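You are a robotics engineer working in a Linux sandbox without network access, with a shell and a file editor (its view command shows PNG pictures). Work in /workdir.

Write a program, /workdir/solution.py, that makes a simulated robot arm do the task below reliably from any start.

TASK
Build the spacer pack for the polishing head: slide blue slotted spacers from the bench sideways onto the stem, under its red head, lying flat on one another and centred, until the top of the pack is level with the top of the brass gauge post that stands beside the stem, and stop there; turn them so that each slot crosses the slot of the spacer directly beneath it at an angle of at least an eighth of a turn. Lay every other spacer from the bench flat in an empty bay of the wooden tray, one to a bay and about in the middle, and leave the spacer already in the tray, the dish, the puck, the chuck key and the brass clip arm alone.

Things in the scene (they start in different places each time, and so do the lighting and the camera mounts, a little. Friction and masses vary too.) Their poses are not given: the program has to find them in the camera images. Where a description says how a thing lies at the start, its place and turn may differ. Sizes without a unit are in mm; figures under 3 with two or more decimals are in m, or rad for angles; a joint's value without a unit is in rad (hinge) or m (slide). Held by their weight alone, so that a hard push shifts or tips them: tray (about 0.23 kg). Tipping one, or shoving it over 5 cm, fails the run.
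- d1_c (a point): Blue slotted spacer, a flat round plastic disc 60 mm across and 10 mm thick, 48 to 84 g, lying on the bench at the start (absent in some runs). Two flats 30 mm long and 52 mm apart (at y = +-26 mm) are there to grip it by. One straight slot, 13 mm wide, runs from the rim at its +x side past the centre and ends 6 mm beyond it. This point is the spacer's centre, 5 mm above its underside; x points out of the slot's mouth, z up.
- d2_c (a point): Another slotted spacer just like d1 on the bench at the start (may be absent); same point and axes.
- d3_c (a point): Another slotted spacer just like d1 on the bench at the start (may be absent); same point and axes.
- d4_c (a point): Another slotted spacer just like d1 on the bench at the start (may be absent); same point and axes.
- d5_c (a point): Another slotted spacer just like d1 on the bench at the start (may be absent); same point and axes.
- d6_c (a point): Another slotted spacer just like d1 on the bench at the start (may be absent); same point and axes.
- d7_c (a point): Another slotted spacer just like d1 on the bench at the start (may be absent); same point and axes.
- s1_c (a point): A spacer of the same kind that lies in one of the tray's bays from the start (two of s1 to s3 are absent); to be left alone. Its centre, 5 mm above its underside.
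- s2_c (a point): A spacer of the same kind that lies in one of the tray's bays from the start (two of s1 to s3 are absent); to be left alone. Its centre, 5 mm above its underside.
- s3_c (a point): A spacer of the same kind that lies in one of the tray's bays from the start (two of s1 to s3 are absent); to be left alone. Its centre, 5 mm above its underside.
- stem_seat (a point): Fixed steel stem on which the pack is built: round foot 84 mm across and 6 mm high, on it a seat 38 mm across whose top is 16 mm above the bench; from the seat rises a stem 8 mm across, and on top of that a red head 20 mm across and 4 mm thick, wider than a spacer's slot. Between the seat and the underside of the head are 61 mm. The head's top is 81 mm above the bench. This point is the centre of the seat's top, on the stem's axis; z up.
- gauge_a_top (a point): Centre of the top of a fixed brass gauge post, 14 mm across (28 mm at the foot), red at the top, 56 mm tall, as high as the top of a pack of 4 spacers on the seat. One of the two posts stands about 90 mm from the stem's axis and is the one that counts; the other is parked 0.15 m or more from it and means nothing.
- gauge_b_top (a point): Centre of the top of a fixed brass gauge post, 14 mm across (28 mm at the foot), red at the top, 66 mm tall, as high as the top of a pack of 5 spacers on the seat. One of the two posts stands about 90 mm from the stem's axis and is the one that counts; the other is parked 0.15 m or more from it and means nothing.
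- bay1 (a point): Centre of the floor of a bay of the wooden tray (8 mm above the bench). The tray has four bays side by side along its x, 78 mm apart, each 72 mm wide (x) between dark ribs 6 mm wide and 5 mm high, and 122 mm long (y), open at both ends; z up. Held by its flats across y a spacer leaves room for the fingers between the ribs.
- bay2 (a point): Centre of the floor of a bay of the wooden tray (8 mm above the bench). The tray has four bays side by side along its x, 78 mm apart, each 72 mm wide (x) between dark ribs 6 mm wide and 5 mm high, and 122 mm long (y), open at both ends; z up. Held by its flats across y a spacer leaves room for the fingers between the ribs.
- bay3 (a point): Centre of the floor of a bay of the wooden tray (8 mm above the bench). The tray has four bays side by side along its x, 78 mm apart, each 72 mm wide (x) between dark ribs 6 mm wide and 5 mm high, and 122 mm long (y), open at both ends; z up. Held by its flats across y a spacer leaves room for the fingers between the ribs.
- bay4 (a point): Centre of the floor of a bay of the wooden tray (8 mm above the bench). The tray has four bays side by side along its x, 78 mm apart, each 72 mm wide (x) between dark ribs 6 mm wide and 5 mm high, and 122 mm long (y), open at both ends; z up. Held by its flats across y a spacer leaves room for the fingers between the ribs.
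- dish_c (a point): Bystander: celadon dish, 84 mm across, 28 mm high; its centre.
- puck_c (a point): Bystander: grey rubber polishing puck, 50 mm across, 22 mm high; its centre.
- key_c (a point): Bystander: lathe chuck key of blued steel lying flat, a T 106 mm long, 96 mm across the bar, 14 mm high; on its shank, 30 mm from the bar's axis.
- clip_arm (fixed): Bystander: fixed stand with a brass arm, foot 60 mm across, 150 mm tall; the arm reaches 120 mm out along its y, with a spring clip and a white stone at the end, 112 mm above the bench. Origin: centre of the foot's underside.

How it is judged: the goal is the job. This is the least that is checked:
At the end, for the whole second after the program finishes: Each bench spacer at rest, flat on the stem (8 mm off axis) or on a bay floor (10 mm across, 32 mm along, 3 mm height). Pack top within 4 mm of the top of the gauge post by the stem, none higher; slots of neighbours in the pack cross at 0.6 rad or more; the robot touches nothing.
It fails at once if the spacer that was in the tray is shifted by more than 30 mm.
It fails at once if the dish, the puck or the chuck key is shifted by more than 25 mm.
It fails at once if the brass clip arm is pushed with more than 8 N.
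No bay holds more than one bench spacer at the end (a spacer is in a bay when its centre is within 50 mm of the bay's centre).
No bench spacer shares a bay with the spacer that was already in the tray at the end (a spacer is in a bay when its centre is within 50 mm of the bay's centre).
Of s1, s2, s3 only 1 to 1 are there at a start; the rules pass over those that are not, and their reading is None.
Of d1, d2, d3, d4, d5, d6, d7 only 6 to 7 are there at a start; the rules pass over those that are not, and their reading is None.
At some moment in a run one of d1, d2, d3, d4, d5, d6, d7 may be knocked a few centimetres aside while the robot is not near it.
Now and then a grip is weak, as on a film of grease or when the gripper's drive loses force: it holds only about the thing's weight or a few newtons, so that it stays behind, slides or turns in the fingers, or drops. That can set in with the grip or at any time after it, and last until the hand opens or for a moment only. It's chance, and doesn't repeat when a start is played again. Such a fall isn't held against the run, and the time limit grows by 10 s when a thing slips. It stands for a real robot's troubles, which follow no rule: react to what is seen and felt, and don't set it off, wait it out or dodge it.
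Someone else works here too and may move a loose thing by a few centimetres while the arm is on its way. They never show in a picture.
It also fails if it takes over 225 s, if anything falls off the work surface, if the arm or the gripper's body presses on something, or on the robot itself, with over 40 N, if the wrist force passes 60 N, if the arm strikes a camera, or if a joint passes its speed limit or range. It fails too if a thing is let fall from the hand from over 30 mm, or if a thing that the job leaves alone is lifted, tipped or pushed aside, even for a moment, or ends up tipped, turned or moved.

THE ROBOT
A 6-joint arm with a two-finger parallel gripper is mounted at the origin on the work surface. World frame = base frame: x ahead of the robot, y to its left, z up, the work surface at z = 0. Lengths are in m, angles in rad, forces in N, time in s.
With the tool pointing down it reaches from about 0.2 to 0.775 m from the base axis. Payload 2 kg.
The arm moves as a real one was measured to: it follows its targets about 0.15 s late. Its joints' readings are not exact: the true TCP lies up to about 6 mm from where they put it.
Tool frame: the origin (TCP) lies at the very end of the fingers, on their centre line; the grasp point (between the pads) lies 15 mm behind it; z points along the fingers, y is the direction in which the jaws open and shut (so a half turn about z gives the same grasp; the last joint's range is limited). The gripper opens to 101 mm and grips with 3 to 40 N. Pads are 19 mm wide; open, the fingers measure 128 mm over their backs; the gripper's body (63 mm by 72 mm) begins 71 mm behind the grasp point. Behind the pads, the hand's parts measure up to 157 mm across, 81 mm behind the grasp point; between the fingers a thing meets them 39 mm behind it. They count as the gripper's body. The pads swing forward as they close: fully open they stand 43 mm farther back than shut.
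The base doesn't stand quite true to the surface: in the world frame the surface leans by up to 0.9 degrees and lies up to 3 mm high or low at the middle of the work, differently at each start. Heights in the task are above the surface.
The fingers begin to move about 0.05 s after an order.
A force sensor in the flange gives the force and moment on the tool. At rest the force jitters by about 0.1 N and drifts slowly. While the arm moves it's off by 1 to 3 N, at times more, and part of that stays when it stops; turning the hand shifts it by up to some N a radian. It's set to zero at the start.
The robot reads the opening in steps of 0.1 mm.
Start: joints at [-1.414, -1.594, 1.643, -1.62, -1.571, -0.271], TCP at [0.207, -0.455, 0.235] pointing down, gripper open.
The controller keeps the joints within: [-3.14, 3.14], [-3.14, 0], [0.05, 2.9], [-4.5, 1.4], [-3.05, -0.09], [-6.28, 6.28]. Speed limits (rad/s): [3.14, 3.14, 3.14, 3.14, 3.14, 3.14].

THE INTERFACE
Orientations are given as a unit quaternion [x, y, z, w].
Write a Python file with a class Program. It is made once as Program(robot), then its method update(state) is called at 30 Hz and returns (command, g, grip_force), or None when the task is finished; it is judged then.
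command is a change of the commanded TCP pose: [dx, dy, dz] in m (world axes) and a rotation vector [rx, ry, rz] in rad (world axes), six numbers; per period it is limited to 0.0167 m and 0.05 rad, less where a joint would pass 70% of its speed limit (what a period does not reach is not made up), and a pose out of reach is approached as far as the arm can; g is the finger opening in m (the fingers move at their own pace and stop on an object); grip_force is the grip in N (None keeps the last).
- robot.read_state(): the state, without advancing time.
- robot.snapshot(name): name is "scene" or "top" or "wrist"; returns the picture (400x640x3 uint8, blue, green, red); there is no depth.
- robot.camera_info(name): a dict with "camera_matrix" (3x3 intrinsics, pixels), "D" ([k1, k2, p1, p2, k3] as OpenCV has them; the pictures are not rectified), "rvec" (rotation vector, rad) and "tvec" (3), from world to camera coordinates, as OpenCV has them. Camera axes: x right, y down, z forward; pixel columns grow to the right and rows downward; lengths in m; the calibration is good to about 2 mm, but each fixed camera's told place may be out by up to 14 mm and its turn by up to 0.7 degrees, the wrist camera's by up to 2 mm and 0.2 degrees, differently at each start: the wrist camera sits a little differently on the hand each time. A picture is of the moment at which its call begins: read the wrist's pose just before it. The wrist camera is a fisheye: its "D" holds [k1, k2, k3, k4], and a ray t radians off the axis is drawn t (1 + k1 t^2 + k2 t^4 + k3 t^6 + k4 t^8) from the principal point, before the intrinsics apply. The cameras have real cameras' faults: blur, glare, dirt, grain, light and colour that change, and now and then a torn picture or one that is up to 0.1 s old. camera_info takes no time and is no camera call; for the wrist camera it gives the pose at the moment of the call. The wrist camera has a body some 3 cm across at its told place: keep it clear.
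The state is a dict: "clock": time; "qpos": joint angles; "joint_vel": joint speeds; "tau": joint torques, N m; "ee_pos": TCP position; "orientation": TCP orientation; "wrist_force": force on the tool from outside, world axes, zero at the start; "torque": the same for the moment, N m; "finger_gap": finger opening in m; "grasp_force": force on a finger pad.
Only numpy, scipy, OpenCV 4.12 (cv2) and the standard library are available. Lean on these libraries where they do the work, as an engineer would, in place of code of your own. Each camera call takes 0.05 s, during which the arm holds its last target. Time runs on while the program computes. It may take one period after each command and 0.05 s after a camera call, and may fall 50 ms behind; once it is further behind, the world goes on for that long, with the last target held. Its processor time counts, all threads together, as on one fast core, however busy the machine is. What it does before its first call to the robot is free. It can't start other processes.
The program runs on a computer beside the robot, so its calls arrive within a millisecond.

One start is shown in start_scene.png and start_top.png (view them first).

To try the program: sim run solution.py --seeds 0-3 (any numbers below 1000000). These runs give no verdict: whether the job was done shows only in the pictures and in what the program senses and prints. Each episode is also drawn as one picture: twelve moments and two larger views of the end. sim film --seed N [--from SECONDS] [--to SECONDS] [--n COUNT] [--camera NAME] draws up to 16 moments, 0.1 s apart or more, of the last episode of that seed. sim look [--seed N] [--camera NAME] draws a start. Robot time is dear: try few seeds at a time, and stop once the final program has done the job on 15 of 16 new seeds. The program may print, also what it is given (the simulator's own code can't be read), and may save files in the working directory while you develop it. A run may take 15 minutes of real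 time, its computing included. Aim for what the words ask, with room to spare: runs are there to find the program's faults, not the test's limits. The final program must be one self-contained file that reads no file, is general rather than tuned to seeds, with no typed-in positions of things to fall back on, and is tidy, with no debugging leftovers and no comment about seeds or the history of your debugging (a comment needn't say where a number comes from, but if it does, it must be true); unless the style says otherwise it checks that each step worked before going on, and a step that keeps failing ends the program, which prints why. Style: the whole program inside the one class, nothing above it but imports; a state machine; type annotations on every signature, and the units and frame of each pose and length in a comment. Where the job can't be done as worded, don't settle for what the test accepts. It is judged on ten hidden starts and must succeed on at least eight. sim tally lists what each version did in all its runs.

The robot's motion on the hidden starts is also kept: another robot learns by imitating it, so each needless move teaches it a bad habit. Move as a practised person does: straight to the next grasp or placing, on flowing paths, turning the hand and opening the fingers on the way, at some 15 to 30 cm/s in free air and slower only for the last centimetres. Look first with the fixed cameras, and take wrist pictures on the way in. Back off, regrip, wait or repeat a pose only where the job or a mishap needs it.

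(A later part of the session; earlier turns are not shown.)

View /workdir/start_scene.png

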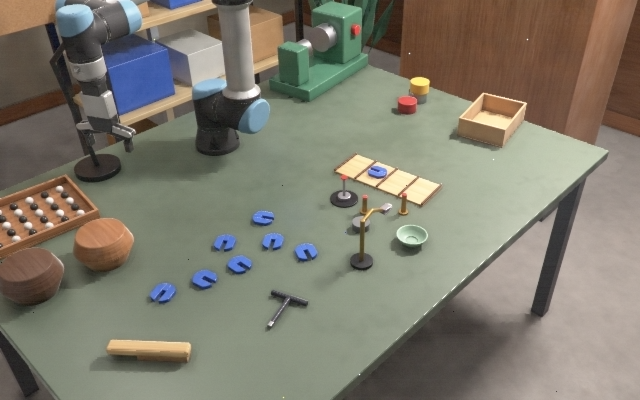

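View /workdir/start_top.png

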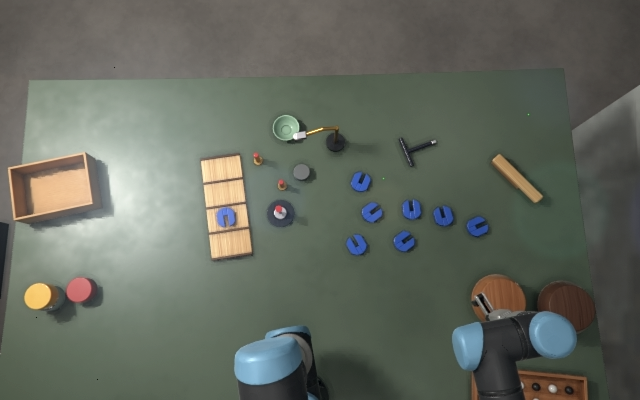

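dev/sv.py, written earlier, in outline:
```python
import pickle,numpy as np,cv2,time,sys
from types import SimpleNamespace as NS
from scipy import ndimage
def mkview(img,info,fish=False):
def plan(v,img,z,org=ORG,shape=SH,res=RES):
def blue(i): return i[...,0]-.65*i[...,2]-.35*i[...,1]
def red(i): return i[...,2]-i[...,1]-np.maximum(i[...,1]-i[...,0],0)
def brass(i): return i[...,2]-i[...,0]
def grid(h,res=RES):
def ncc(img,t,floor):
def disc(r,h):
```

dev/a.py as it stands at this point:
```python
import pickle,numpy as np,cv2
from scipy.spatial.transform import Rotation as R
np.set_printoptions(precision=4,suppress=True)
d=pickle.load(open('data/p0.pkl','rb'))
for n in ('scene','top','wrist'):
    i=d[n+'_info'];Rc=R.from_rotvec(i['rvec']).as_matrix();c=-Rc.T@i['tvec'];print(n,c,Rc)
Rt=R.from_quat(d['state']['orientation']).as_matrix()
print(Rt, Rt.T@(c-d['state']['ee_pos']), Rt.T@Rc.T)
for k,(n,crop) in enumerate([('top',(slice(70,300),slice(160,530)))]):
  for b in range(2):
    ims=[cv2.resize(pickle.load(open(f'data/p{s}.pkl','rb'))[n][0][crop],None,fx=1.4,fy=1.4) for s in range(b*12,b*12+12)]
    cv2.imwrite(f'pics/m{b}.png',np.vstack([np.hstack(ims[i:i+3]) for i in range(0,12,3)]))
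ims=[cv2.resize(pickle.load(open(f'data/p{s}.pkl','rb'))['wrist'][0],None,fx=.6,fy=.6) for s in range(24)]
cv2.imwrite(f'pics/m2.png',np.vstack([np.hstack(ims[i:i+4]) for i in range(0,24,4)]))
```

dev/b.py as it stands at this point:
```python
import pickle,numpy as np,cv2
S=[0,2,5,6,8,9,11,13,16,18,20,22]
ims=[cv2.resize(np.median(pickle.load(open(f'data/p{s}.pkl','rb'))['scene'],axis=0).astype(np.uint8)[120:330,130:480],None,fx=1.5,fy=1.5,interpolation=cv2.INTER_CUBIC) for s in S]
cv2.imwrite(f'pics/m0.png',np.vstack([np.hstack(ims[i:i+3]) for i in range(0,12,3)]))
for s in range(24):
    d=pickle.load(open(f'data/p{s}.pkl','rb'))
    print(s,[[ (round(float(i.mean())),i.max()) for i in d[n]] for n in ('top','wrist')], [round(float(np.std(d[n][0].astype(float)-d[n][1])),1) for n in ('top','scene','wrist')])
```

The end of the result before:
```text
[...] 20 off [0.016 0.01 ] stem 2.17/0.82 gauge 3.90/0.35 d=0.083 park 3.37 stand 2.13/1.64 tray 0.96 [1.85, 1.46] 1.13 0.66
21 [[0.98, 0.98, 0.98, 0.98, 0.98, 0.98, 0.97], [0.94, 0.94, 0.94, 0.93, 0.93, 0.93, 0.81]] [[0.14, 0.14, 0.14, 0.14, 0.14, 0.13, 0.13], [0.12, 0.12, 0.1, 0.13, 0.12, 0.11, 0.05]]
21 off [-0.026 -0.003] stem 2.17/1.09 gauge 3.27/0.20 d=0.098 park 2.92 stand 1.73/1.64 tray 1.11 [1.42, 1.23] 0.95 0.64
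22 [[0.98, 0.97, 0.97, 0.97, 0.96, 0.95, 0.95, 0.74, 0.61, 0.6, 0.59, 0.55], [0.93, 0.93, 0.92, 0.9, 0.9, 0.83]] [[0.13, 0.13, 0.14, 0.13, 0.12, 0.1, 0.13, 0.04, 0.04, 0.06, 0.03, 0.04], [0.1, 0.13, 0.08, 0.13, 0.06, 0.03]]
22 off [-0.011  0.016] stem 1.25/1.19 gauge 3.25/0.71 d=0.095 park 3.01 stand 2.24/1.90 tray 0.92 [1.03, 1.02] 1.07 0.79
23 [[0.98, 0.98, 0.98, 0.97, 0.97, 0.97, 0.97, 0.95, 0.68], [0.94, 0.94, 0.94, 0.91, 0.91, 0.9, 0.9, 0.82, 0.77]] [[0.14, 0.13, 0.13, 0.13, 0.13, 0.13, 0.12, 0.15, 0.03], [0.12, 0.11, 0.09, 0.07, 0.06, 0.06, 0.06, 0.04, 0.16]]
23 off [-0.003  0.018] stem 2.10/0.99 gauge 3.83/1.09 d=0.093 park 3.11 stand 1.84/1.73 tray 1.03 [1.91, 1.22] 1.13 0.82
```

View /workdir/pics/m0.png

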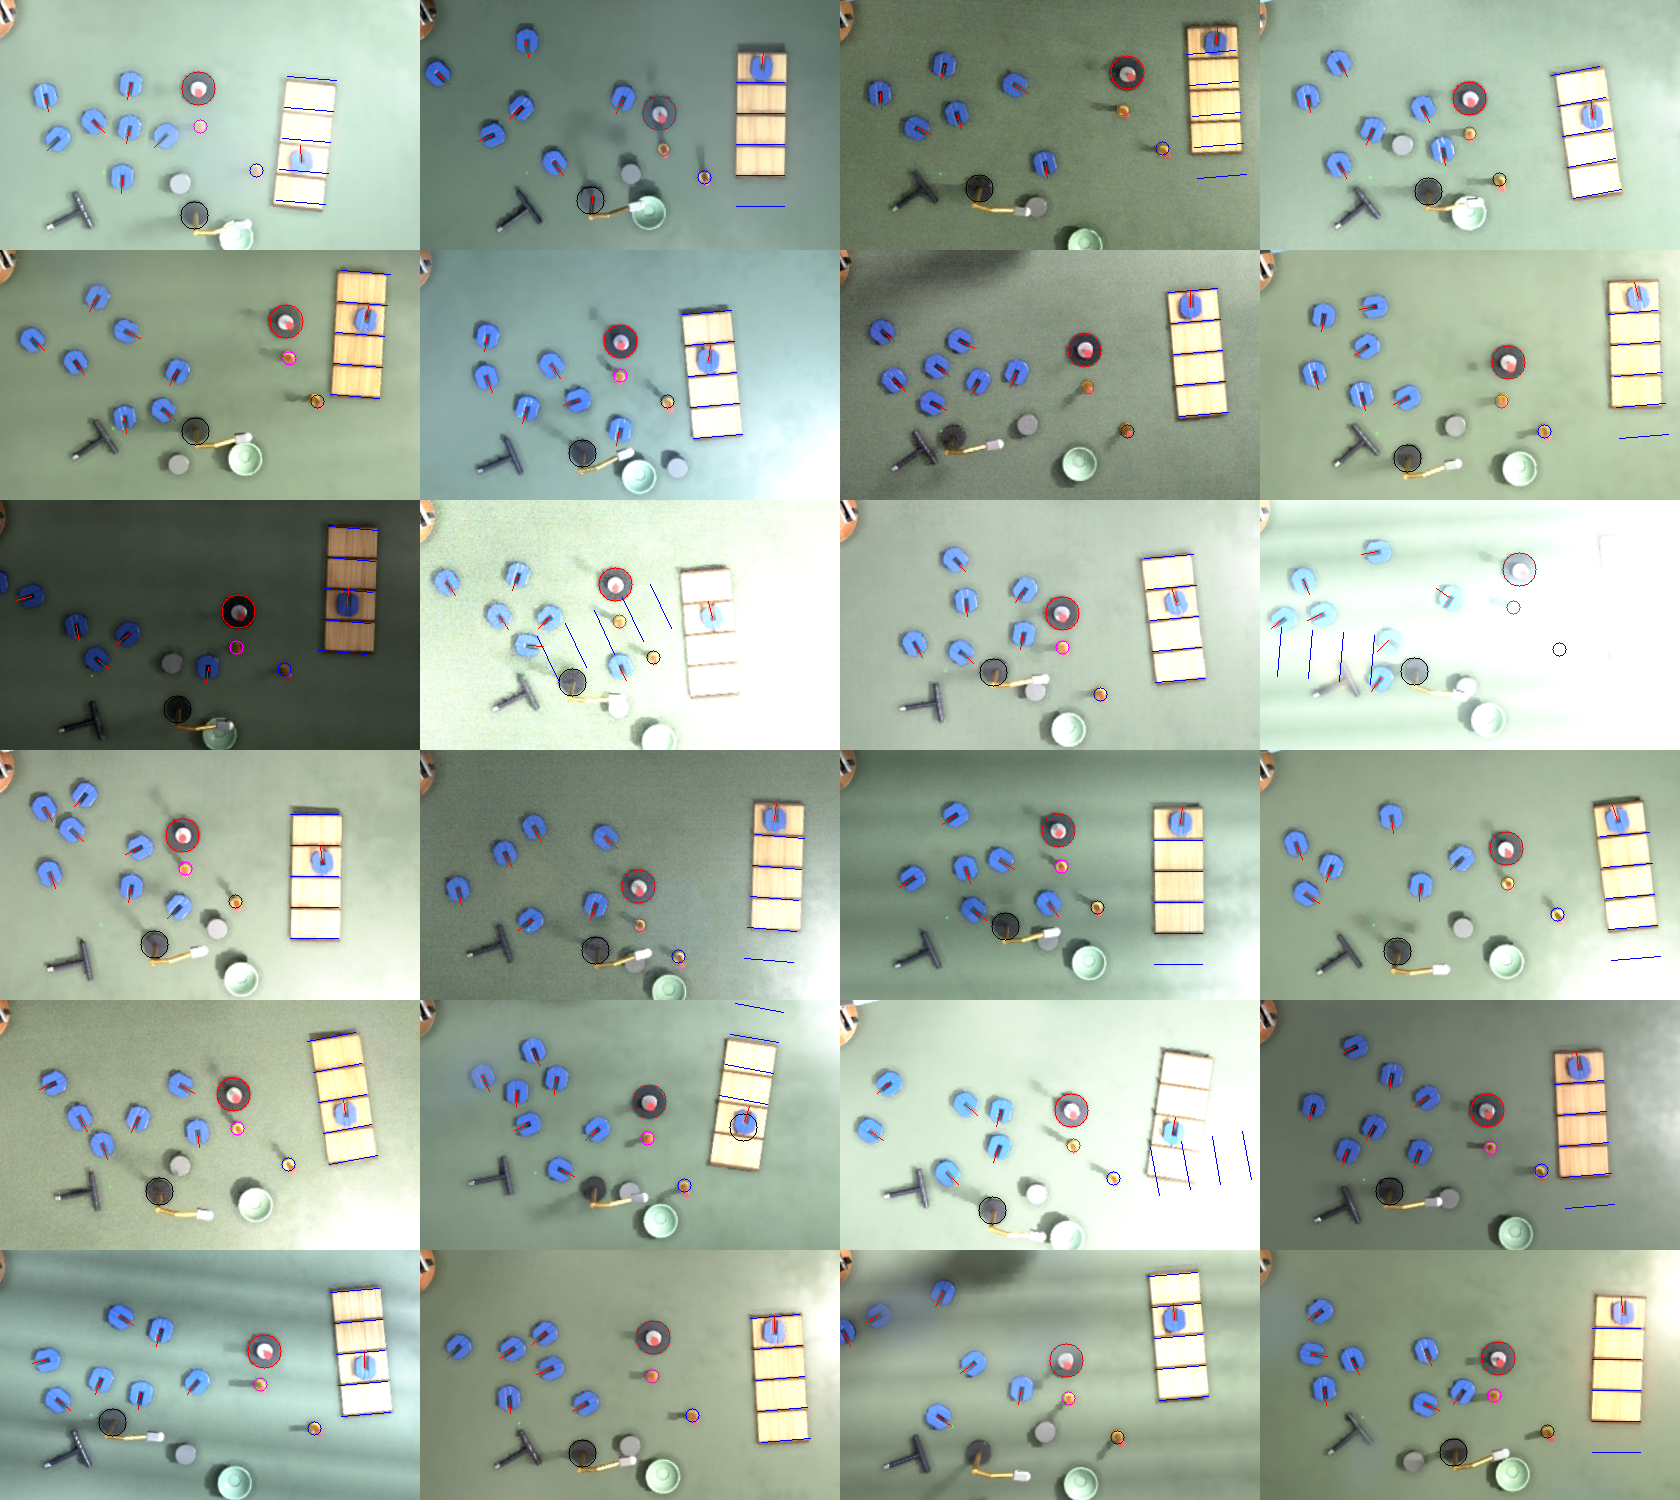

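```bash
cd /workdir; cat > dev/ft.py <<'E'
from sv import *
from scipy.spatial.transform import Rotation as Rot
np.set_printoptions(precision=2,suppress=True,linewidth=200)
def proj(v,P):
    c=(P-v.eye)@v.R.T
    return cv2.fisheye.projectPoints(c.reshape(-1,1,3),np.zeros(3),np.zeros(3),v.K,v.D)[0].reshape(-1,2)
def spacer_model():
    a=np.radians(np.r_[np.linspace(18,54,9),-np.linspace(18,54,9),np.linspace(126,234,24)])
    n=np.c_[np.cos(a),np.sin(a)]; P=[.03*n];N=[n]
    for s in (1,-1):
        x=np.linspace(-.012,.012,10); P.append(np.c_[x,0*x+s*.026]); N.append(np.c_[0*x,0*x+s])
        x=np.linspace(-.002,.026,11); P.append(np.c_[x,0*x+s*.0065]); N.append(np.c_[0*x,0*x-s])
    y=np.linspace(-.003,.003,3);P.append(np.c_[0*y-.006,y]);N.append(np.c_[0*y+1,0*y])
    P=np.vstack(P);N=np.vstack(N)
    return NS(P=np.c_[P,0*P[:,0]+.005],N=np.c_[N,0*N[:,0]],wall=.01)
def disc_model(r,wall):
    a=np.arange(32)*np.pi/16;n=np.c_[np.cos(a),np.sin(a),0*a]
    return NS(P=r*n,N=n,wall=wall)
def fit(v,f,m,pose,sig):
    p=pose.copy(); prior=np.diag(1/np.array(sig)**2)
    for span in (.005,.003,.002):
        R=Rot.from_euler('xyz',p[3:]).as_matrix(); arm=m.P@R.T; P=p[:3]+arm; N=m.N@R.T; up=R[:,2]
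        ray=P-v.eye; lean=np.einsum('ij,ij->i',N,ray)/(ray@up)
        wall=np.maximum(lean,0)*m.wall
        t=np.linspace(-span,span,21)
        a,b=proj(v,np.vstack([P-span*N,P+span*N])).reshape(2,-1,2)
        uv=(a[:,None]+(b-a)[:,None]*np.linspace(0,1,21)[:,None]).astype(np.float32)
        prof=cv2.remap(f,uv,None,cv2.INTER_LINEAR,borderMode=cv2.BORDER_REPLICATE)
        g=-np.gradient(prof,t,axis=1); k=g[:,1:-1].argmax(1)+1; i=np.arange(len(k))
        l,c,r=g[i,k-1],g[i,k],g[i,k+1]
        off=t[k]+(t[1]-t[0])*np.clip(.5*(l-r)/np.minimum(l+r-2*c,-1e-6),-.5,.5)
        ok=(c>=np.maximum(l,r))&(c>.3*np.percentile(c,75))
        M=N-lean[:,None]*up; W=np.cross(arm,M); cy,sy=np.cos(p[5]),np.sin(p[5])
        J=np.c_[M,W@[cy,sy,0],W@[-sy,cy,0],W[:,2],np.ones(len(k))]
        e=off-.2*wall; sd=np.hypot(.0004,.6*wall)
        H0=np.zeros((7,7));H0[:6,:6]=prior;H0[6,6]=1/.0002**2; b0=np.r_[prior@(pose-p),0]
        d=np.zeros(7)
        for sc in (span,span/2,.0006,.0006):
            w=ok/sd**2/(1+((e-J@d)/np.maximum(sc,sd))**2)
            H=J.T@(J*w[:,None]); d=np.linalg.solve(H+H0,J.T@(w*e)+b0)
        p=p+d[:6]
    r=e-J@d
    return p,np.sqrt(np.diag(np.linalg.inv(H+H0))),(ok&(abs(r)<2*sd)).mean(),d[6],np.median(abs(r[ok]))
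if __name__=='__main__':
  log,pics=pickle.load(open('data/ex.pkl','rb'))
  for name,m,ff,p0,sig in (('sp',spacer_model(),blue,[.473,-.019,.0096,0,0,-.2],[.01,.01,.01,.2,.2,.3]),('head',disc_model(.01,.004),red,[.515,.068,.086,0,0,0],[.01,.01,.01,.01,.01,.01])):
    p0=np.array(p0)
    for tag,st,info,img in pics:
        v=mkview(img,info,True); uv=proj(v,p0[None,:3])[0]
        if not(50<uv[0]<590 and 40<uv[1]<(230 if abs(uv[0]-320)<200 else 340)): continue
        t=time.time(); f=cv2.GaussianBlur(ff(v.img),(0,0),1.2)
        b=plan(v,f,p0[2]+.005*(name=='sp'),p0[:2]-.05,(101,101),.001); 
        mk=(b>.5*b.max()).astype(np.uint8); n,lab,ss,cen=cv2.connectedComponentsWithStats(mk); k=1+ss[1:,4].argmax(); p1=p0.copy(); p1[:2]+=cen[k][::-1]*.001-.05
        p,s,q,dl,r=fit(v,f,m,p1,sig)
        print(name,tag,'%.2f'%st['clock'],uv.round(),p[:3]*1e3,np.degrees(p[3:]),s[:3]*1e3,np.degrees(s[3:5]),'q%.2f dl%.2f r%.2f t%.3f'%(q,dl*1e3,r*1e3,time.time()-t),'jv%.2f'%np.abs(st['joint_vel']).max())
E
python3 dev/ft.py
```

```text
sp mv 2.17 [ 52. 109.] [477.06 -28.75   5.91] [ -0.97  -2.04 -26.46] [0.17 1.34 1.89] [0.63 0.8 ] q0.90 dl0.09 r0.29 t0.010 jv0.45
sp mv 2.42 [82. 95.] [477.37 -29.89   7.64] [ -2.32  -1.47 -25.17] [0.1  1.04 1.78] [0.71 0.85] q0.87 dl0.13 r0.23 t0.006 jv0.39
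sp mv 2.67 [114.  90.] [477.53 -30.42   8.31] [ -1.74  -2.13 -25.71] [0.16 0.8  1.64] [0.79 0.91] q0.94 dl0.23 r0.20 t0.006 jv0.31
sp mv 2.92 [139.  92.] [477.73 -31.12   9.32] [ -2.21  -1.63 -24.46] [0.22 0.62 1.51] [0.87 1.03] q0.95 dl0.18 r0.16 t0.006 jv0.19
sp gap 6.90 [ 81. 138.] [477.99 -30.95   8.92] [ -1.34  -0.91 -25.13] [0.27 0.54 0.97] [0.61 0.71] q0.98 dl0.06 r0.17 t0.006 jv0.06
sp gap 8.62 [ 75. 141.] [477.96 -30.73   8.6 ] [ -1.36  -0.75 -25.21] [0.26 0.54 0.94] [0.61 0.7 ] q0.95 dl0.09 r0.17 t0.006 jv0.07
sp gap 10.27 [ 70. 144.] [478.01 -30.94   9.06] [ -1.7   -0.13 -24.92] [0.26 0.53 0.91] [0.6  0.68] q0.97 dl0.05 r0.13 t0.006 jv0.07
sp gap 12.02 [ 64. 148.] [478.02 -30.82   8.77] [ -1.6   -1.22 -25.33] [0.27 0.54 0.89] [0.58 0.67] q0.95 dl0.13 r0.19 t0.006 jv0.07
sp mv 14.47 [ 92. 130.] [477.63 -30.82   8.67] [ -1.99  -0.94 -25.97] [0.11 0.56 1.09] [0.72 0.87] q0.94 dl0.12 r0.18 t0.006 jv0.11
sp mv 14.68 [105. 128.] [477.62 -30.99   9.02] [ -1.21  -1.89 -24.83] [0.1  0.54 1.13] [0.75 0.89] q0.97 dl0.13 r0.15 t0.006 jv0.32
sp mv 14.90 [132. 125.] [477.67 -30.75   8.58] [ -1.03  -0.4  -24.44] [0.1  0.51 1.22] [0.86 0.99] q0.99 dl0.18 r0.17 t0.006 jv0.47
sp mv 15.12 [162. 122.] [477.61 -31.05   9.35] [ -1.25  -1.49 -24.84] [0.09 0.47 1.33] [1.   1.12] q1.00 dl0.20 r0.14 t0.006 jv0.50
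sp mv 15.33 [187. 120.] [477.54 -30.97   9.33] [ -0.56  -1.75 -24.94] [0.09 0.43 1.44] [1.18 1.32] q1.00 dl0.28 r0.21 t0.007 jv0.42
sp mv 15.55 [203. 119.] [477.42 -30.73   7.71] [  0.07  -1.77 -24.54] [0.09 0.4  1.48] [1.41 1.54] q1.00 dl0.35 r0.18 t0.006 jv0.24
sp mv 15.77 [210. 118.] [477.25 -30.46   6.92] [  0.77  -0.54 -24.66] [0.09 0.39 1.51] [1.47 1.57] q1.00 dl0.33 r0.15 t0.006 jv0.07
sp mv 15.98 [217. 125.] [477.55 -30.89   8.67] [ -0.59  -1.16 -24.11] [0.09 0.34 1.49] [1.29 1.49] q1.00 dl0.32 r0.17 t0.006 jv0.32
sp mv 16.20 [235. 139.] [477.85 -31.3   10.78] [ -2.54  -3.53 -24.78] [0.12 0.27 1.39] [1.32 1.58] q1.00 dl0.28 r0.15 t0.006 jv0.49
sp mv 16.42 [260. 157.] [478.11 -31.24  11.61] [ -2.31  -5.12 -24.22] [0.16 0.18 1.24] [1.27 1.49] q1.00 dl0.31 r0.13 t0.006 jv0.54
sp mv 16.63 [287. 173.] [478.88 -30.84  11.77] [  5.96 -11.21 -23.5 ] [0.26 0.13 1.29] [1.1  1.35] q0.86 dl0.33 r0.23 t0.006 jv0.46
sp mv 16.85 [309. 185.] [477.98 -30.92   8.99] [ -4.33  -1.4  -24.05] [0.21 0.1  1.04] [1.49 1.62] q1.00 dl0.42 r0.15 t0.006 jv0.27
sp sp 17.33 [319. 190.] [477.71 -30.95   7.45] [ -4.18   1.58 -24.9 ] [0.24 0.09 1.06] [1.5  1.67] q1.00 dl0.36 r0.14 t0.005 jv0.00
sp mv 17.52 [320. 190.] [477.96 -30.84   8.27] [ -1.74  -0.58 -24.34] [0.23 0.1  1.03] [1.58 1.73] q1.00 dl0.39 r0.15 t0.006 jv0.03
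sp mv 17.73 [330. 187.] [477.59 -30.86   6.69] [ -4.    -0.24 -24.54] [0.24 0.1  1.05] [1.54 1.73] q1.00 dl0.51 r0.14 t0.005 jv0.13
sp mv 17.95 [353. 181.] [477.36 -31.04   5.58] [ -5.86   0.78 -24.17] [0.26 0.17 1.14] [1.89 2.07] q1.00 dl0.56 r0.18 t0.005 jv0.21
sp mv 18.17 [382. 176.] [477.55 -31.02   6.05] [ -5.62   0.65 -24.56] [0.29 0.31 1.41] [2.01 2.09] q0.97 dl0.53 r0.19 t0.006 jv0.25
sp mv 18.38 [410. 173.] [477.75 -30.83   7.27] [ -3.12   1.74 -25.02] [0.28 0.43 1.58] [1.55 1.41] q0.98 dl0.40 r0.23 t0.006 jv0.22
sp mv 18.60 [431. 172.] [478.18 -30.08   9.98] [ -0.9    2.   -24.93] [0.28 0.53 1.71] [1.28 1.12] q0.91 dl0.34 r0.21 t0.006 jv0.13
sp stem 19.08 [440. 172.] [478.11 -30.34   9.52] [ -0.77   2.56 -25.6 ] [0.29 0.6  1.81] [1.26 1.1 ] q0.84 dl0.24 r0.24 t0.006 jv0.00
sp mv 19.27 [440. 172.] [478.24 -30.5    9.06] [ -0.74   1.26 -24.84] [0.28 0.58 1.72] [1.21 1.06] q0.89 dl0.33 r0.17 t0.006 jv0.10
sp mv 19.48 [439. 180.] [478.28 -29.86  10.51] [ -0.26   1.82 -25.34] [0.29 0.59 1.74] [1.17 1.08] q0.87 dl0.29 r0.21 t0.007 jv0.50
sp mv 19.70 [433. 198.] [478.05 -29.79  10.81] [  0.12   1.32 -24.47] [0.32 0.61 1.76] [1.17 1.06] q0.84 dl0.24 r0.20 t0.007 jv0.85
sp mv 19.92 [421. 222.] [477.87 -30.08  10.16] [ -0.75   3.19 -26.17] [0.38 0.91 2.3 ] [1.39 1.28] q0.60 dl0.11 r0.27 t0.006 jv1.07
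sp mv 23.18 [532. 337.] [479.63 -27.87  11.1 ] [ -2.67   0.63 -24.38] [0.64 1.78 2.01] [0.6  0.66] q0.80 dl0.11 r0.23 t0.006 jv1.19
sp mv 23.40 [577. 314.] [480.4  -25.69  12.65] [ -3.34   0.99 -25.51] [0.71 2.08 2.14] [0.61 0.65] q0.77 dl-0.03 r0.36 t0.007 jv1.07
head mv 15.98 [55. 73.] [518.17  64.77  76.64] [0.11 0.08 0.  ] [0.69 3.13 4.52] [0.56 0.56] q1.00 dl-0.13 r0.19 t0.006 jv0.32
head mv 16.20 [67. 91.] [518.17  64.48  76.82] [ 0.07  0.02 -0.  ] [0.52 2.91 4.5 ] [0.56 0.56] q1.00 dl-0.12 r0.21 t0.006 jv0.49
head mv 16.42 [ 87. 116.] [517.88  63.48  77.86] [0.02 0.02 0.  ] [0.29 2.56 4.39] [0.56 0.56] q1.00 dl-0.10 r0.14 t0.006 jv0.54
head mv 16.63 [111. 140.] [517.63  62.34  79.22] [-0.01  0.03  0.  ] [0.12 2.22 4.31] [0.56 0.56] q1.00 dl-0.07 r0.16 t0.006 jv0.46
head mv 16.85 [132. 158.] [517.45  62.47  78.64] [-0.02 -0.02  0.  ] [0.2  1.94 4.23] [0.57 0.57] q1.00 dl-0.08 r0.18 t0.005 jv0.27
head sp 17.33 [143. 167.] [517.22  62.59  78.1 ] [-0.03  0.06 -0.  ] [0.27 1.82 4.19] [0.57 0.57] q1.00 dl-0.08 r0.08 t0.006 jv0.00
head mv 17.52 [143. 166.] [517.24  62.28  78.77] [-0.01  0.05 -0.  ] [0.27 1.82 4.2 ] [0.57 0.57] q1.00 dl-0.07 r0.12 t0.006 jv0.03
head mv 17.73 [156. 160.] [517.21  62.56  78.34] [-0.01 -0.   -0.  ] [0.26 1.65 4.21] [0.57 0.57] q1.00 dl-0.08 r0.12 t0.006 jv0.13
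head mv 17.95 [188. 147.] [517.23  62.45  77.93] [-0.05  0.01  0.  ] [0.22 1.28 4.25] [0.57 0.57] q1.00 dl-0.08 r0.09 t0.005 jv0.21
head mv 18.17 [231. 133.] [517.15  62.03  76.99] [-0.02 -0.04 -0.  ] [0.19 0.8  4.32] [0.57 0.57] q1.00 dl-0.08 r0.13 t0.005 jv0.25
head mv 18.38 [276. 123.] [517.21  61.41  74.74] [-0.01 -0.   -0.  ] [0.15 0.34 4.41] [0.57 0.57] q1.00 dl-0.10 r0.15 t0.005 jv0.22
head mv 18.60 [310. 117.] [517.3   60.64  75.12] [ 0. -0.  0.] [0.12 0.11 4.45] [0.57 0.57] q1.00 dl-0.10 r0.11 t0.005 jv0.13
head stem 19.08 [325. 115.] [517.44  60.13  74.65] [0.01 0.01 0.  ] [0.11 0.23 4.48] [0.57 0.57] q1.00 dl-0.11 r0.11 t0.005 jv0.00
head mv 19.27 [326. 116.] [517.45  60.16  74.3 ] [0.   0.01 0.  ] [0.11 0.23 4.48] [0.57 0.57] q1.00 dl-0.11 r0.08 t0.005 jv0.10
head mv 19.48 [327. 119.] [517.38  60.07  74.76] [ 0.01  0.   -0.  ] [0.13 0.26 4.46] [0.57 0.57] q1.00 dl-0.11 r0.08 t0.006 jv0.50
head mv 19.70 [330. 128.] [517.09  60.11  74.98] [0.02 0.01 0.  ] [0.19 0.31 4.43] [0.57 0.57] q1.00 dl-0.10 r0.09 t0.006 jv0.85
head mv 19.92 [331. 139.] [516.77  60.07  76.8 ] [ 0.    0.01 -0.  ] [0.27 0.38 4.37] [0.57 0.57] q1.00 dl-0.08 r0.11 t0.005 jv1.07
head mv 20.13 [329. 150.] [516.37  60.02  77.37] [-0.02  0.04  0.  ] [0.34 0.46 4.33] [0.57 0.57] q1.00 dl-0.08 r0.13 t0.006 jv1.16
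head mv 20.35 [323. 158.] [515.95  59.87  77.1 ] [-0.    0.03  0.  ] [0.37 0.52 4.28] [0.57 0.57] q1.00 dl-0.08 r0.09 t0.005 jv1.13
head mv 20.57 [315. 160.] [515.85  59.99  77.93] [-0.02  0.02  0.  ] [0.37 0.55 4.22] [0.57 0.57] q1.00 dl-0.07 r0.10 t0.005 jv0.99
head mv 20.78 [309. 158.] [515.54  59.82  76.64] [-0.01 -0.    0.  ] [0.35 0.55 4.18] [0.57 0.57] q1.00 dl-0.08 r0.11 t0.005 jv0.74
head mv 21.00 [305. 155.] [515.46  59.85  76.58] [-0.02  0.02  0.  ] [0.33 0.54 4.16] [0.57 0.57] q1.00 dl-0.08 r0.11 t0.005 jv0.40
head stem 21.48 [303. 153.] [515.42  59.74  76.12] [ 0.02  0.01 -0.  ] [0.32 0.53 4.14] [0.57 0.57] q1.00 dl-0.09 r0.10 t0.005 jv0.00
head mv 21.67 [303. 153.] [515.46  59.87  76.82] [-0.03  0.02 -0.  ] [0.32 0.53 4.15] [0.57 0.57] q1.00 dl-0.08 r0.11 t0.005 jv0.07
head mv 21.88 [306. 165.] [515.51  59.87  77.97] [-0.01  0.05  0.  ] [0.35 0.64 4.15] [0.57 0.57] q1.00 dl-0.07 r0.15 t0.006 jv0.37
head mv 22.10 [316. 193.] [515.58  59.88  79.24] [-0.01 -0.02 -0.  ] [0.42 0.92 4.16] [0.57 0.57] q1.00 dl-0.06 r0.14 t0.005 jv0.66
head mv 23.18 [526. 305.] [516.41  56.06  78.85] [-0.17  0.07  0.  ] [0.97 3.66 4.43] [0.56 0.56] q0.97 dl-0.12 r0.22 t0.005 jv1.19
head mv 23.40 [575. 287.] [516.69  56.93  80.02] [-0.06  0.12 -0.  ] [1.02 4.13 4.41] [0.56 0.55] q0.97 dl-0.11 r0.23 t0.005 jv1.07
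```

```bash
cd /workdir; cat > solution.py <<'E'
from collections import Counter, deque
from itertools import product
from types import SimpleNamespace as Record
from typing import Any, Callable, Generator

import cv2
import numpy as np
from scipy.optimize import linear_sum_assignment
from scipy.spatial.distance import cdist
from scipy.spatial.transform import Rotation


class Program:
    """Builds the spacer pack on the stem and lays the other spacers in the tray.

    Lengths are in m, angles in rad, forces in N and times in s. Positions are in the world
    (robot base) frame unless a comment says otherwise. A "pose" is [x, y, z, roll, pitch, yaw].
    The arm is steered by the "grip frame": the frame that a well gripped spacer has (origin at
    its centre, x out of its slot, z up). A "plan" is a picture redrawn on a level plane, with
    rows along world x and columns along world y.

    Each state is a generator that yields once per control period and returns the next state.
    """

    Step = Generator[None, None, str]

    # Things (m).
    RADIUS, FLATS, THICK = 0.030, 0.052, 0.010      # spacer
    SLOT, SLOT_END = 0.013, 0.006                   # slot's width, and its end beyond the centre
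    SEAT, HEAD = 0.016, 0.081                       # tops of seat and head above the bench
    POSTS = {4: 0.056, 5: 0.066}                    # spacers in the pack: height of the post
    POST_RING = 0.090                               # from the stem's axis to the post that counts
    BAY_PITCH, BAY_FLOOR = 0.078, 0.008             # along the tray's x; above the bench
    TRAY_HALF = (0.159, 0.061)                      # half sizes along the tray's x and y

    # Hand.
    LEAN = 0.175                                    # rad back: keeps the camera above the clip arm
    FINGERTIP = (-0.0015, 0.0, -0.0005)             # m, grip frame: middle of the fingers' ends
    SPREAD, SQUEEZE = 0.014, 0.004                  # m of opening over and under a spacer's width
    GRIP = 18.0                                     # N
    OUTLINE = ((235, 222), (262, 222), (272, 290), (320, 345), (368, 290), (378, 222), (405, 222),
               (430, 226), (445, 272), (505, 280), (505, 335), (465, 400), (175, 400), (135, 335),
               (135, 280), (195, 272), (210, 226))  # px: what the fingers hide in a wrist picture

    # Motion.
    SPEEDS = ((0.0, 0.01, 0.05, 0.12), (0.02, 0.05, 0.085, 0.26))   # m still to go: m/s
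    ACCELERATION = 0.8                              # m/s^2
    TURN_ARM = 0.22                                 # m of path that one rad of turn counts as
    SMOOTHING = 0.04                                # s, each of two lags on the steered pose
    ENTRY = 0.060                                   # m before the stem's axis where a slide begins
    HOVER = 0.005                                   # m above its rest at which a spacer arrives
    CROSSING = 1.05                                 # rad: least angle between neighbouring slots
    CREEP = 0.012                                   # m/s while feeling for contact
    TOUCH, BUMP = 2.0, 9.0                          # N: setting down; striking something
    TRIES = 5                                       # failures of one kind before giving up

    # Vision.
    CELL = 0.0025                                   # m per cell of a plan
    BENCH = (np.array([0.5, 0.0]), (0.375, 0.65))   # m: centre and half sizes of the area searched
    SHUTTER = 0.2                                   # s between wrist pictures
    FLAT = np.array([0.01, 0.01, 0.008, 0.01, 0.01, 0.3])       # pose spread of a level thing
    ASKEW = np.array([0.01, 0.01, 0.012, 0.25, 0.25, 0.3])      # pose spread of a fallen spacer

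    def __init__(self, robot: Any) -> None:
        cv2.setNumThreads(1)
        self.robot = robot
        self.states = {"survey": self._survey, "choose": self._choose, "reach": self._reach,
                       "grasp": self._grasp, "thread": self._thread, "stow": self._stow,
                       "set_aside": self._set_aside, "lower": self._lower,
                       "release": self._release, "recover": self._recover,
                       "search": self._search, "verify": self._verify}
        self._build_models()

        self.spacers: list[Record] = []             # those that lay on the bench at the start
        self.pack: list[Record] = []                # those on the stem, lowest first
        self.target: Record | None = None           # the one being fetched or carried
        self.held: np.ndarray | None = None         # its pose in the grip frame while gripped
        self.slides: list[np.ndarray] = []          # such poses seen lately that differ from it
        self.width = self.FLATS                     # m across the grip
        self.job = ""                               # where it goes: "pack", "bay" or "bench"
        self.shifts = {"top": np.zeros(2), "scene": np.zeros(2)}    # m, added to told places
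        self.levels: list[np.ndarray] = []          # points measured on the bench's surface
        self.seats: list[float] = []                # heights of the seat's top, as felt
        self.post_rays: list[np.ndarray] = []       # see _sight_post
        self.failures: Counter[str] = Counter()
        self.pictured = -1.0                        # clock at the last wrist picture

        self.now = robot.read_state()
        self.sent = self._tcp(self.now)             # 4x4: the TCP pose the controller aims at
        self.aim = self._pose(self.sent @ np.linalg.inv(self.tool))     # grip frame's pose
        self.lags = [self.aim.copy(), self.aim.copy()]
        self.trail: deque[np.ndarray] = deque([self.aim.copy()], maxlen=5)  # its measured poses
        self.force_zero = np.zeros(3)
        self.opening = self.FLATS + self.SPREAD
        self.period = 0.0
        self.step = self.states["survey"]()

    def update(self, state: dict) -> tuple[np.ndarray, float, float] | None:
        self.period = float(np.clip(state["clock"] - self.now["clock"], 1 / 30, 2 / 30))
        self.force_zero += 0.1 * (self.now["wrist_force"] - self.force_zero)
        self.now = state
        self.trail.append(self._pose(self._tcp(state) @ np.linalg.inv(self.tool), self.aim[5]))
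        while True:
            try:
                next(self.step)
                return self._command(), self.opening, self.GRIP
            except StopIteration as end:
                if end.value == "done":
                    return None
                self.step = self.states[end.value]()

    # ------------------------------------------------------------------ states

    def _survey(self) -> Step:
        """Maps the bench with the fixed cameras."""
        yield
        views = [self._look(name, 3) for name in self.shifts]
        found = [self._find_spacers(view, *self.BENCH, self.THICK) for view in views]
        pairs = (found[1][:, None, :2] - found[0][None, :, :2]).reshape(-1, 2)
        pairs = pairs[np.linalg.norm(pairs, axis=1) < 0.08]
        if len(pairs) < 3:
            return self._retry("the fixed cameras do not show the same spacers", "survey")
        alike = cdist(pairs, pairs) < 0.015
        discord = pairs[alike[alike.sum(1).argmax()]].mean(0)       # m, scene less top
        for name, view, rows, share in zip(self.shifts, views, found, (0.35, -0.65)):
            self.shifts[name] += share * discord
            view.eye[:2] += share * discord
            rows[:, :2] += share * discord

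        self.tray, fit = self._find_tray(views, *self.BENCH, np.arange(-18, 18) * np.pi / 36)
        if fit < 0.3:
            return self._retry("the tray is not to be seen", "survey")
        bays = self._bays(self.tray)
        self.taken_bay = int(np.argmax([
            sum(self._plan(view, self._tint(view, "blue"), bay, (0.02, 0.02), 0.018).mean()
                for view in views) for bay in bays]))
        seen = [pose for pose in self._merge(found) if not self._over_tray(pose)]
        if len(seen) < min(self.POSTS) or not self._find_fixtures(views, np.array(seen)):
            return self._retry("the stem, its post or the spacers are not to be seen", "survey")
        self.spacers = [self._new_spacer(pose) for pose in seen]
        return "choose"

    def _choose(self) -> Step:
        """Picks the spacer to fetch next: one with room for the fingers, and on the way."""
        yield from ()
        loose = [spacer for spacer in self.spacers if spacer.place == "bench"]
        if not loose:
            return "verify"
        if len(self.pack) >= min(self.POSTS) and self._pack_size() is None:
            return self._retry("the post's height is unclear", "search")
        self.job = "pack" if len(self.pack) < (self._pack_size() or max(self.POSTS)) else "bay"
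        end = self.stem if self.job == "pack" else self.tray

        def effort(spacer: Record) -> float:
            way = cdist([spacer.pose[:2]], [self.aim[:2], end[:2]])[0] @ (1.0, 0.5)
            return way + self._best_grip(spacer).cost + spacer.misses - 0.5 * spacer.fallen

        self.target = min(loose, key=effort)
        return "reach"

    def _reach(self) -> Step:
        """Brings the open fingers round the target, following it in wrist pictures."""
        spacer = self.target
        grip = self._best_grip(spacer)
        self.width, self.opening = grip.width, grip.opening
        sightings: list[Record] = []
        planned = spacer.pose.copy()
        sure = False

        def goal() -> np.ndarray:
            return self._grip_pose(spacer, grip)

        def watch(left: float) -> str:
            nonlocal sure
            if left > 0.006 and self._picture_due(spacer.pose):
                view = self._look("wrist")
                if not self.seats:
                    self._sight_stem(view, [])
                sure = self._sight_spacer(view, spacer, sightings)
                if sure and not self.levels and len(sightings) == 2:
                    self._shift_map(spacer.pose[:2] - planned[:2], spacer)
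                    planned[:2] = spacer.pose[:2]
            off = np.linalg.norm(spacer.pose[:2] - planned[:2])
            if left > 0.045:
                return "moved" if off > 0.025 else "go" if sure else "wait"
            return "go" if sure else "wait"

        outcome = yield from self._follow(self._route(goal, 0.08), watch, 0.03)
        if outcome == "moved":
            print("the spacer has moved")
            spacer.fallen = True
            return "reach"
        if outcome != "arrived":
            spacer.misses += 1
            return self._retry(f"reaching for a spacer: {outcome}", "search")
        yield from self._settle(0.0015)
        if not spacer.fallen:
            self.levels.append(spacer.pose[:3] - (0, 0, self.THICK / 2))
        return "grasp"

    def _grasp(self) -> Step:
        """Shuts the fingers, and checks by width, force and sight how the spacer is held."""
        spacer = self.target
        self.opening = self.width - self.SQUEEZE
        began, gap = self.now["clock"], np.inf
        while self.now["clock"] < began + 1.0 and not (
                self.now["clock"] > began + 0.2 and gap - self.now["finger_gap"] < 0.0002):
            gap = self.now["finger_gap"]
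            yield
        if self.now["finger_gap"] < self.width - self.SQUEEZE / 2:
            spacer.misses += 1
            return self._retry("the fingers shut on nothing", "recover")
        self.held = self._pose(np.linalg.inv(self._matrix(self.trail[-1])) @ self._matrix(spacer.pose))
        self.held[1] = 0.0
        self.slides = []
        self._sight_held(self._look("wrist"))
        spacer.place = "hand"
        if abs(self.now["finger_gap"] - self.FLATS) > 0.002:
            return self._retry("a spacer is not held by its flats", "set_aside")
        return "thread" if self.job == "pack" else "stow"

    def _thread(self) -> Step:
        """Carries the spacer to the stem and slides it on, a little above the pack."""
        heading = self._heading()
        way_in = np.array([np.cos(heading), np.sin(heading), 0.0])
        sightings: list[Record] = []
        sure = False

        def goal() -> np.ndarray:
            self.rest = np.r_[self.stem[:2], self._pack_level(len(self.pack)), 0, 0, heading]
            return self._carry_pose(self.rest, self.HOVER + (0 if self.seats else 0.003))

        def watch(left: float) -> str:
            nonlocal sure
            if left > 0.01 and self._picture_due():
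                view = self._look("wrist")
                if left > 0.045:
                    self._sight_held(view)
                sure = self._sight_stem(view, sightings)
            return self._grip_verdict(sure)

        route = self._route(goal, 0.06 if self.seats else 0.105, -self.ENTRY * way_in)
        return self._after_carry((yield from self._follow(route, watch, 0.048)), "thread")

    def _stow(self) -> Step:
        """Carries the spacer to the nearest empty bay, to a little above its floor."""
        taken = {self.taken_bay} | {other.bay for other in self.spacers if other.place == "bay"}
        empty = [bay for bay in range(4) if bay not in taken]
        if not empty:
            return self._retry("no bay is empty", "set_aside")
        ways = np.linalg.norm(self._bays(self.tray)[empty] - self.aim[:2], axis=1)
        bay = self.target.bay = empty[int(ways.argmin())]
        tray = self.tray.copy()
        tray[2] = self._bench(tray)[0] + self.BAY_FLOOR
        sightings: list[Record] = []
        sure = False

        def goal() -> np.ndarray:
            self.rest = np.r_[self._bays(tray)[bay], tray[2] + self.THICK / 2, 0, 0, tray[5]]
            return self._carry_pose(self.rest, self.HOVER + 0.002)

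        def watch(left: float) -> str:
            nonlocal sure
            if left > 0.01 and self._picture_due():
                view = self._look("wrist")
                self._sight_held(view)
                if left < 0.25:
                    sure = self._sight_tray(view, tray, sightings)
            return self._grip_verdict(sure)

        return self._after_carry((yield from self._follow(self._route(goal, 0.06), watch, 0.02)), "stow")

    def _set_aside(self) -> Step:
        """Carries a badly held spacer to a clear place, to be gripped afresh."""
        self.job = "bench"
        others = self._obstacles(self.target)

        def fitness(home: np.ndarray) -> float:
            room = (np.linalg.norm(others[:, :2] - home[:2], axis=1) - others[:, 2]).min()
            return min(room, 0.06) - 0.02 * np.linalg.norm(home[:2] - self.aim[:2])

        home = max((spacer.home for spacer in self.spacers), key=fitness)
        self.rest = np.r_[home[:2], self._bench(home)[0] + self.THICK / 2, 0, 0, home[5]]
        drooping = self.RADIUS * np.sin(abs(self.held[4]))      # m that its rim hangs low
        self.held[3:5] = 0.0

        def goal() -> np.ndarray:
            return self._carry_pose(self.rest, self.HOVER + drooping)

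        def watch(left: float) -> str:
            return "go"

        return self._after_carry((yield from self._follow(self._route(goal, 0.07), watch)), "set_aside")

    def _lower(self) -> Step:
        """Sets the spacer down until it is felt to bear."""
        floor = self._carry_pose(self.rest, -0.004)[2]
        zero = self.force_zero[2]
        while self.trail[-1][2] > floor + 0.0005:
            if self.now["wrist_force"][2] - zero > self.TOUCH:
                self._halt(np.r_[self.aim[:2], self.trail[-1][2] + 0.0002, self.aim[3:]])
                above = self._held_pose()[2] - self.rest[2]
                if self.job == "pack" and abs(above) < (0.003 if self.seats else 0.006):
                    self.seats.append(self._pack_level(0) - self.THICK / 2 + above)
                break
            if self._dropped():
                return self._after_carry("dropped", "lower")
            zero += 0.1 * (self.now["wrist_force"][2] - zero)
            self.aim[2] = max(floor, self.aim[2] - self.CREEP * self.period)
            yield
        return "release"

    def _release(self) -> Step:
        """Lets go, and checks that the spacer lies where it should and that the rest still do."""
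        spacer = self.target
        spacer.pose = self._held_pose()
        spacer.pose[2:5] = self.rest[2:5] if self.job != "pack" else (self._pack_level(len(self.pack)), 0, 0)
        self.held, self.opening = None, self.width + self.SPREAD
        spacer.place, spacer.fallen = self.job, False
        yield
        if self.job == "pack":
            self.pack.append(spacer)
        self._rescan()
        yield
        if self.job == "bench":
            return "choose"
        if not self._lies_right(spacer):
            if self.job == "pack":
                self.pack.pop()
            spacer.place, spacer.fallen = "bench", True
            return self._retry("a spacer did not come to lie right", "choose")
        self.failures.clear()
        return "choose"

    def _recover(self) -> Step:
        """Opens the hand after losing a spacer, and looks where it went."""
        self.held, self.opening = None, self.FLATS + self.SPREAD
        self.target.place, self.target.fallen = "bench", True
        yield from self._pause(0.4)
        self._rescan(self.target)
        return "choose"

    def _search(self) -> Step:
        """Draws the hand up and back, out of the fixed cameras' way, and looks again."""
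        self.opening = self.FLATS + self.SPREAD
        yield from self._withdraw(0.16, 0.08)
        yield from self._settle(0.003)
        self._sight_stem(self._look("wrist"), [])
        self._rescan(self.target if self.target.place == "bench" else None)
        return "choose"

    def _verify(self) -> Step:
        """Lifts the hand clear and checks the whole job."""
        yield from self._withdraw(0.11, 0.02)
        self._rescan()
        if any(spacer.place == "bench" for spacer in self.spacers):
            return self._retry("a spacer is out of place", "choose")
        if len(self.pack) != self._pack_size():
            return self._retry("the pack is short and no spacer is left in sight", "search")
        print(f"done: {len(self.pack)} on the stem, {len(self.spacers) - len(self.pack)} in the tray")
        return "done"

    def _retry(self, why: str, state: str) -> str:
        """Counts a failure; gives the state that mends it, or ends the program if it recurs."""
        self.failures[why] += 1
        if self.failures[why] >= self.TRIES:
            print(f"giving up after {self.TRIES} tries: {why}")
            return "done"
        print(f"{self.now['clock']:.1f} s: {why}")
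        return state

    def _after_carry(self, outcome: str, again: str) -> str:
        """The state that follows a carry with this outcome."""
        if outcome == "arrived":
            return "lower"
        if outcome == "dropped":
            self.target.pose = self._held_pose()
            self.target.pose[2:5] = self._bench(self.target.pose)[0] + self.THICK / 2, 0, 0
            return self._retry("a spacer slipped out of the fingers", "recover")
        return self._retry(f"carrying a spacer: {outcome}", "set_aside" if outcome == "askew" else again)

    def _grip_verdict(self, sure: bool) -> str:
        """Whether a carry may go on, given whether its end has been seen well."""
        if abs(self.held[0]) > 0.012 or abs(self.held[4]) > 0.2:
            return "askew"
        return "go" if sure and not self.slides else "wait"

    def _dropped(self) -> bool:
        return self.held is not None and self.now["finger_gap"] < self.FLATS - self.SQUEEZE / 2

    # ------------------------------------------------------------------ the map

    def _new_spacer(self, pose: np.ndarray) -> Record:
        """A spacer lying on the bench; "home" is the pose at which it was first seen."""
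        return Record(pose=pose.copy(), home=pose.copy(), place="bench", bay=-1, fallen=False, misses=0)

    def _shift_map(self, shift: np.ndarray, but: Record | None = None) -> None:
        """Moves all that the fixed cameras gave by [dx, dy], to agree with the wrist camera."""
        loose = [s.pose for s in self.spacers if s.place == "bench" and s is not but]
        for place in (*self.shifts.values(), self.stem, self.post, self.parked, self.tray,
                      *self.clip_arm, *loose, *(spacer.home for spacer in self.spacers)):
            place[:2] += shift

    def _bench(self, at: np.ndarray) -> tuple[float, float]:
        """Height of the bench under a point, and its standard error, from a plane fit."""
        points = np.reshape(self.levels, (-1, 3))
        rows = np.c_[np.ones(len(points)), points[:, :2] - self.BENCH[0]] / 0.001
        covariance = np.linalg.inv(rows.T @ rows + np.diag(np.array([0.005, 0.012, 0.012]) ** -2))
        here = np.r_[1.0, at[:2] - self.BENCH[0]]
        height = here @ covariance @ rows.T @ points[:, 2] / 0.001
        return float(height), float(np.sqrt(here @ covariance @ here + 0.0007 ** 2))

    def _pack_level(self, index: int) -> float:
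        """World z of the centre of the pack's spacer of this index."""
        seat = np.median(self.seats) if self.seats else self.stem[2] - self.HEAD + self.SEAT
        return float(seat + (index + 0.5) * self.THICK)

    def _bays(self, tray: np.ndarray) -> np.ndarray:
        """The [x, y] of the four bays' centres, for a pose of the tray."""
        return tray[:2] + np.outer((np.arange(4) - 1.5) * self.BAY_PITCH, [np.cos(tray[5]), np.sin(tray[5])])

    def _over_tray(self, pose: np.ndarray) -> bool:
        local = np.linalg.inv(self._matrix(self.tray)) @ np.r_[pose[:3], 1.0]
        return bool(np.all(np.abs(local[:2]) < self.TRAY_HALF))

    def _obstacles(self, but: Record | None = None) -> np.ndarray:
        """Known things as upright cylinders: rows of [x, y, radius, world z of the top]."""
        pile = self.SEAT + len(self.pack) * self.THICK
        things = [(self.stem, 0.010, self.HEAD), (self.stem, 0.042, 0.006),
                  (self.stem, self.RADIUS if self.pack else 0.019, pile), (self.clip_arm[0], 0.03, 0.012)]
        things += [(post, *size) for post in (self.post, self.parked) for size in ((0.007, 0.066), (0.014, 0.005))]
        things += [(point, 0.012, 0.150) for point in self.clip_arm]
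        things += [(bay, 0.04, 0.018) for bay in self._bays(self.tray)[[self.taken_bay]]]
        ground = self._bench(self.stem)[0]
        rows = [(*at[:2], radius, ground + top) for at, radius, top in things]
        rows += [(*s.pose[:2], self.RADIUS, s.pose[2] + self.THICK / 2) for s in self.spacers
                 if s.place in ("bench", "bay") and s is not but]
        return np.array(rows)

    def _rescan(self, lost: Record | None = None) -> None:
        """Brings the map up to date with the fixed cameras; a lost spacer may be anywhere."""
        views = [self._look(name) for name in self.shifts]
        seen = self._merge([self._find_spacers(view, *self.BENCH, self.THICK) for view in views])
        bays = self._bays(self.tray)
        seen = [pose for pose in seen if np.linalg.norm(pose[:2] - bays[self.taken_bay]) > 0.035
                and not any(self._hidden_by_pack(view, pose) for view in views)]
        known = [spacer for spacer in self.spacers if spacer.place in ("bench", "bay")]
        places = [bays[s.bay] if s.place == "bay" else s.pose[:2] for s in known]
        reaches = [1.0 if spacer is lost else 0.09 for spacer in known]
        pairs = self._pair(places, seen, reaches)
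        for index, match in pairs:
            spacer, off = known[index], np.linalg.norm(seen[match][:2] - places[index])
            if spacer is lost or off > 0.018:
                print(f"a spacer lies {off:.3f} m from where it was")
                spacer.pose, spacer.place, spacer.fallen = seen[match], "bench", True
        for match in set(range(len(seen))) - {match for _, match in pairs}:
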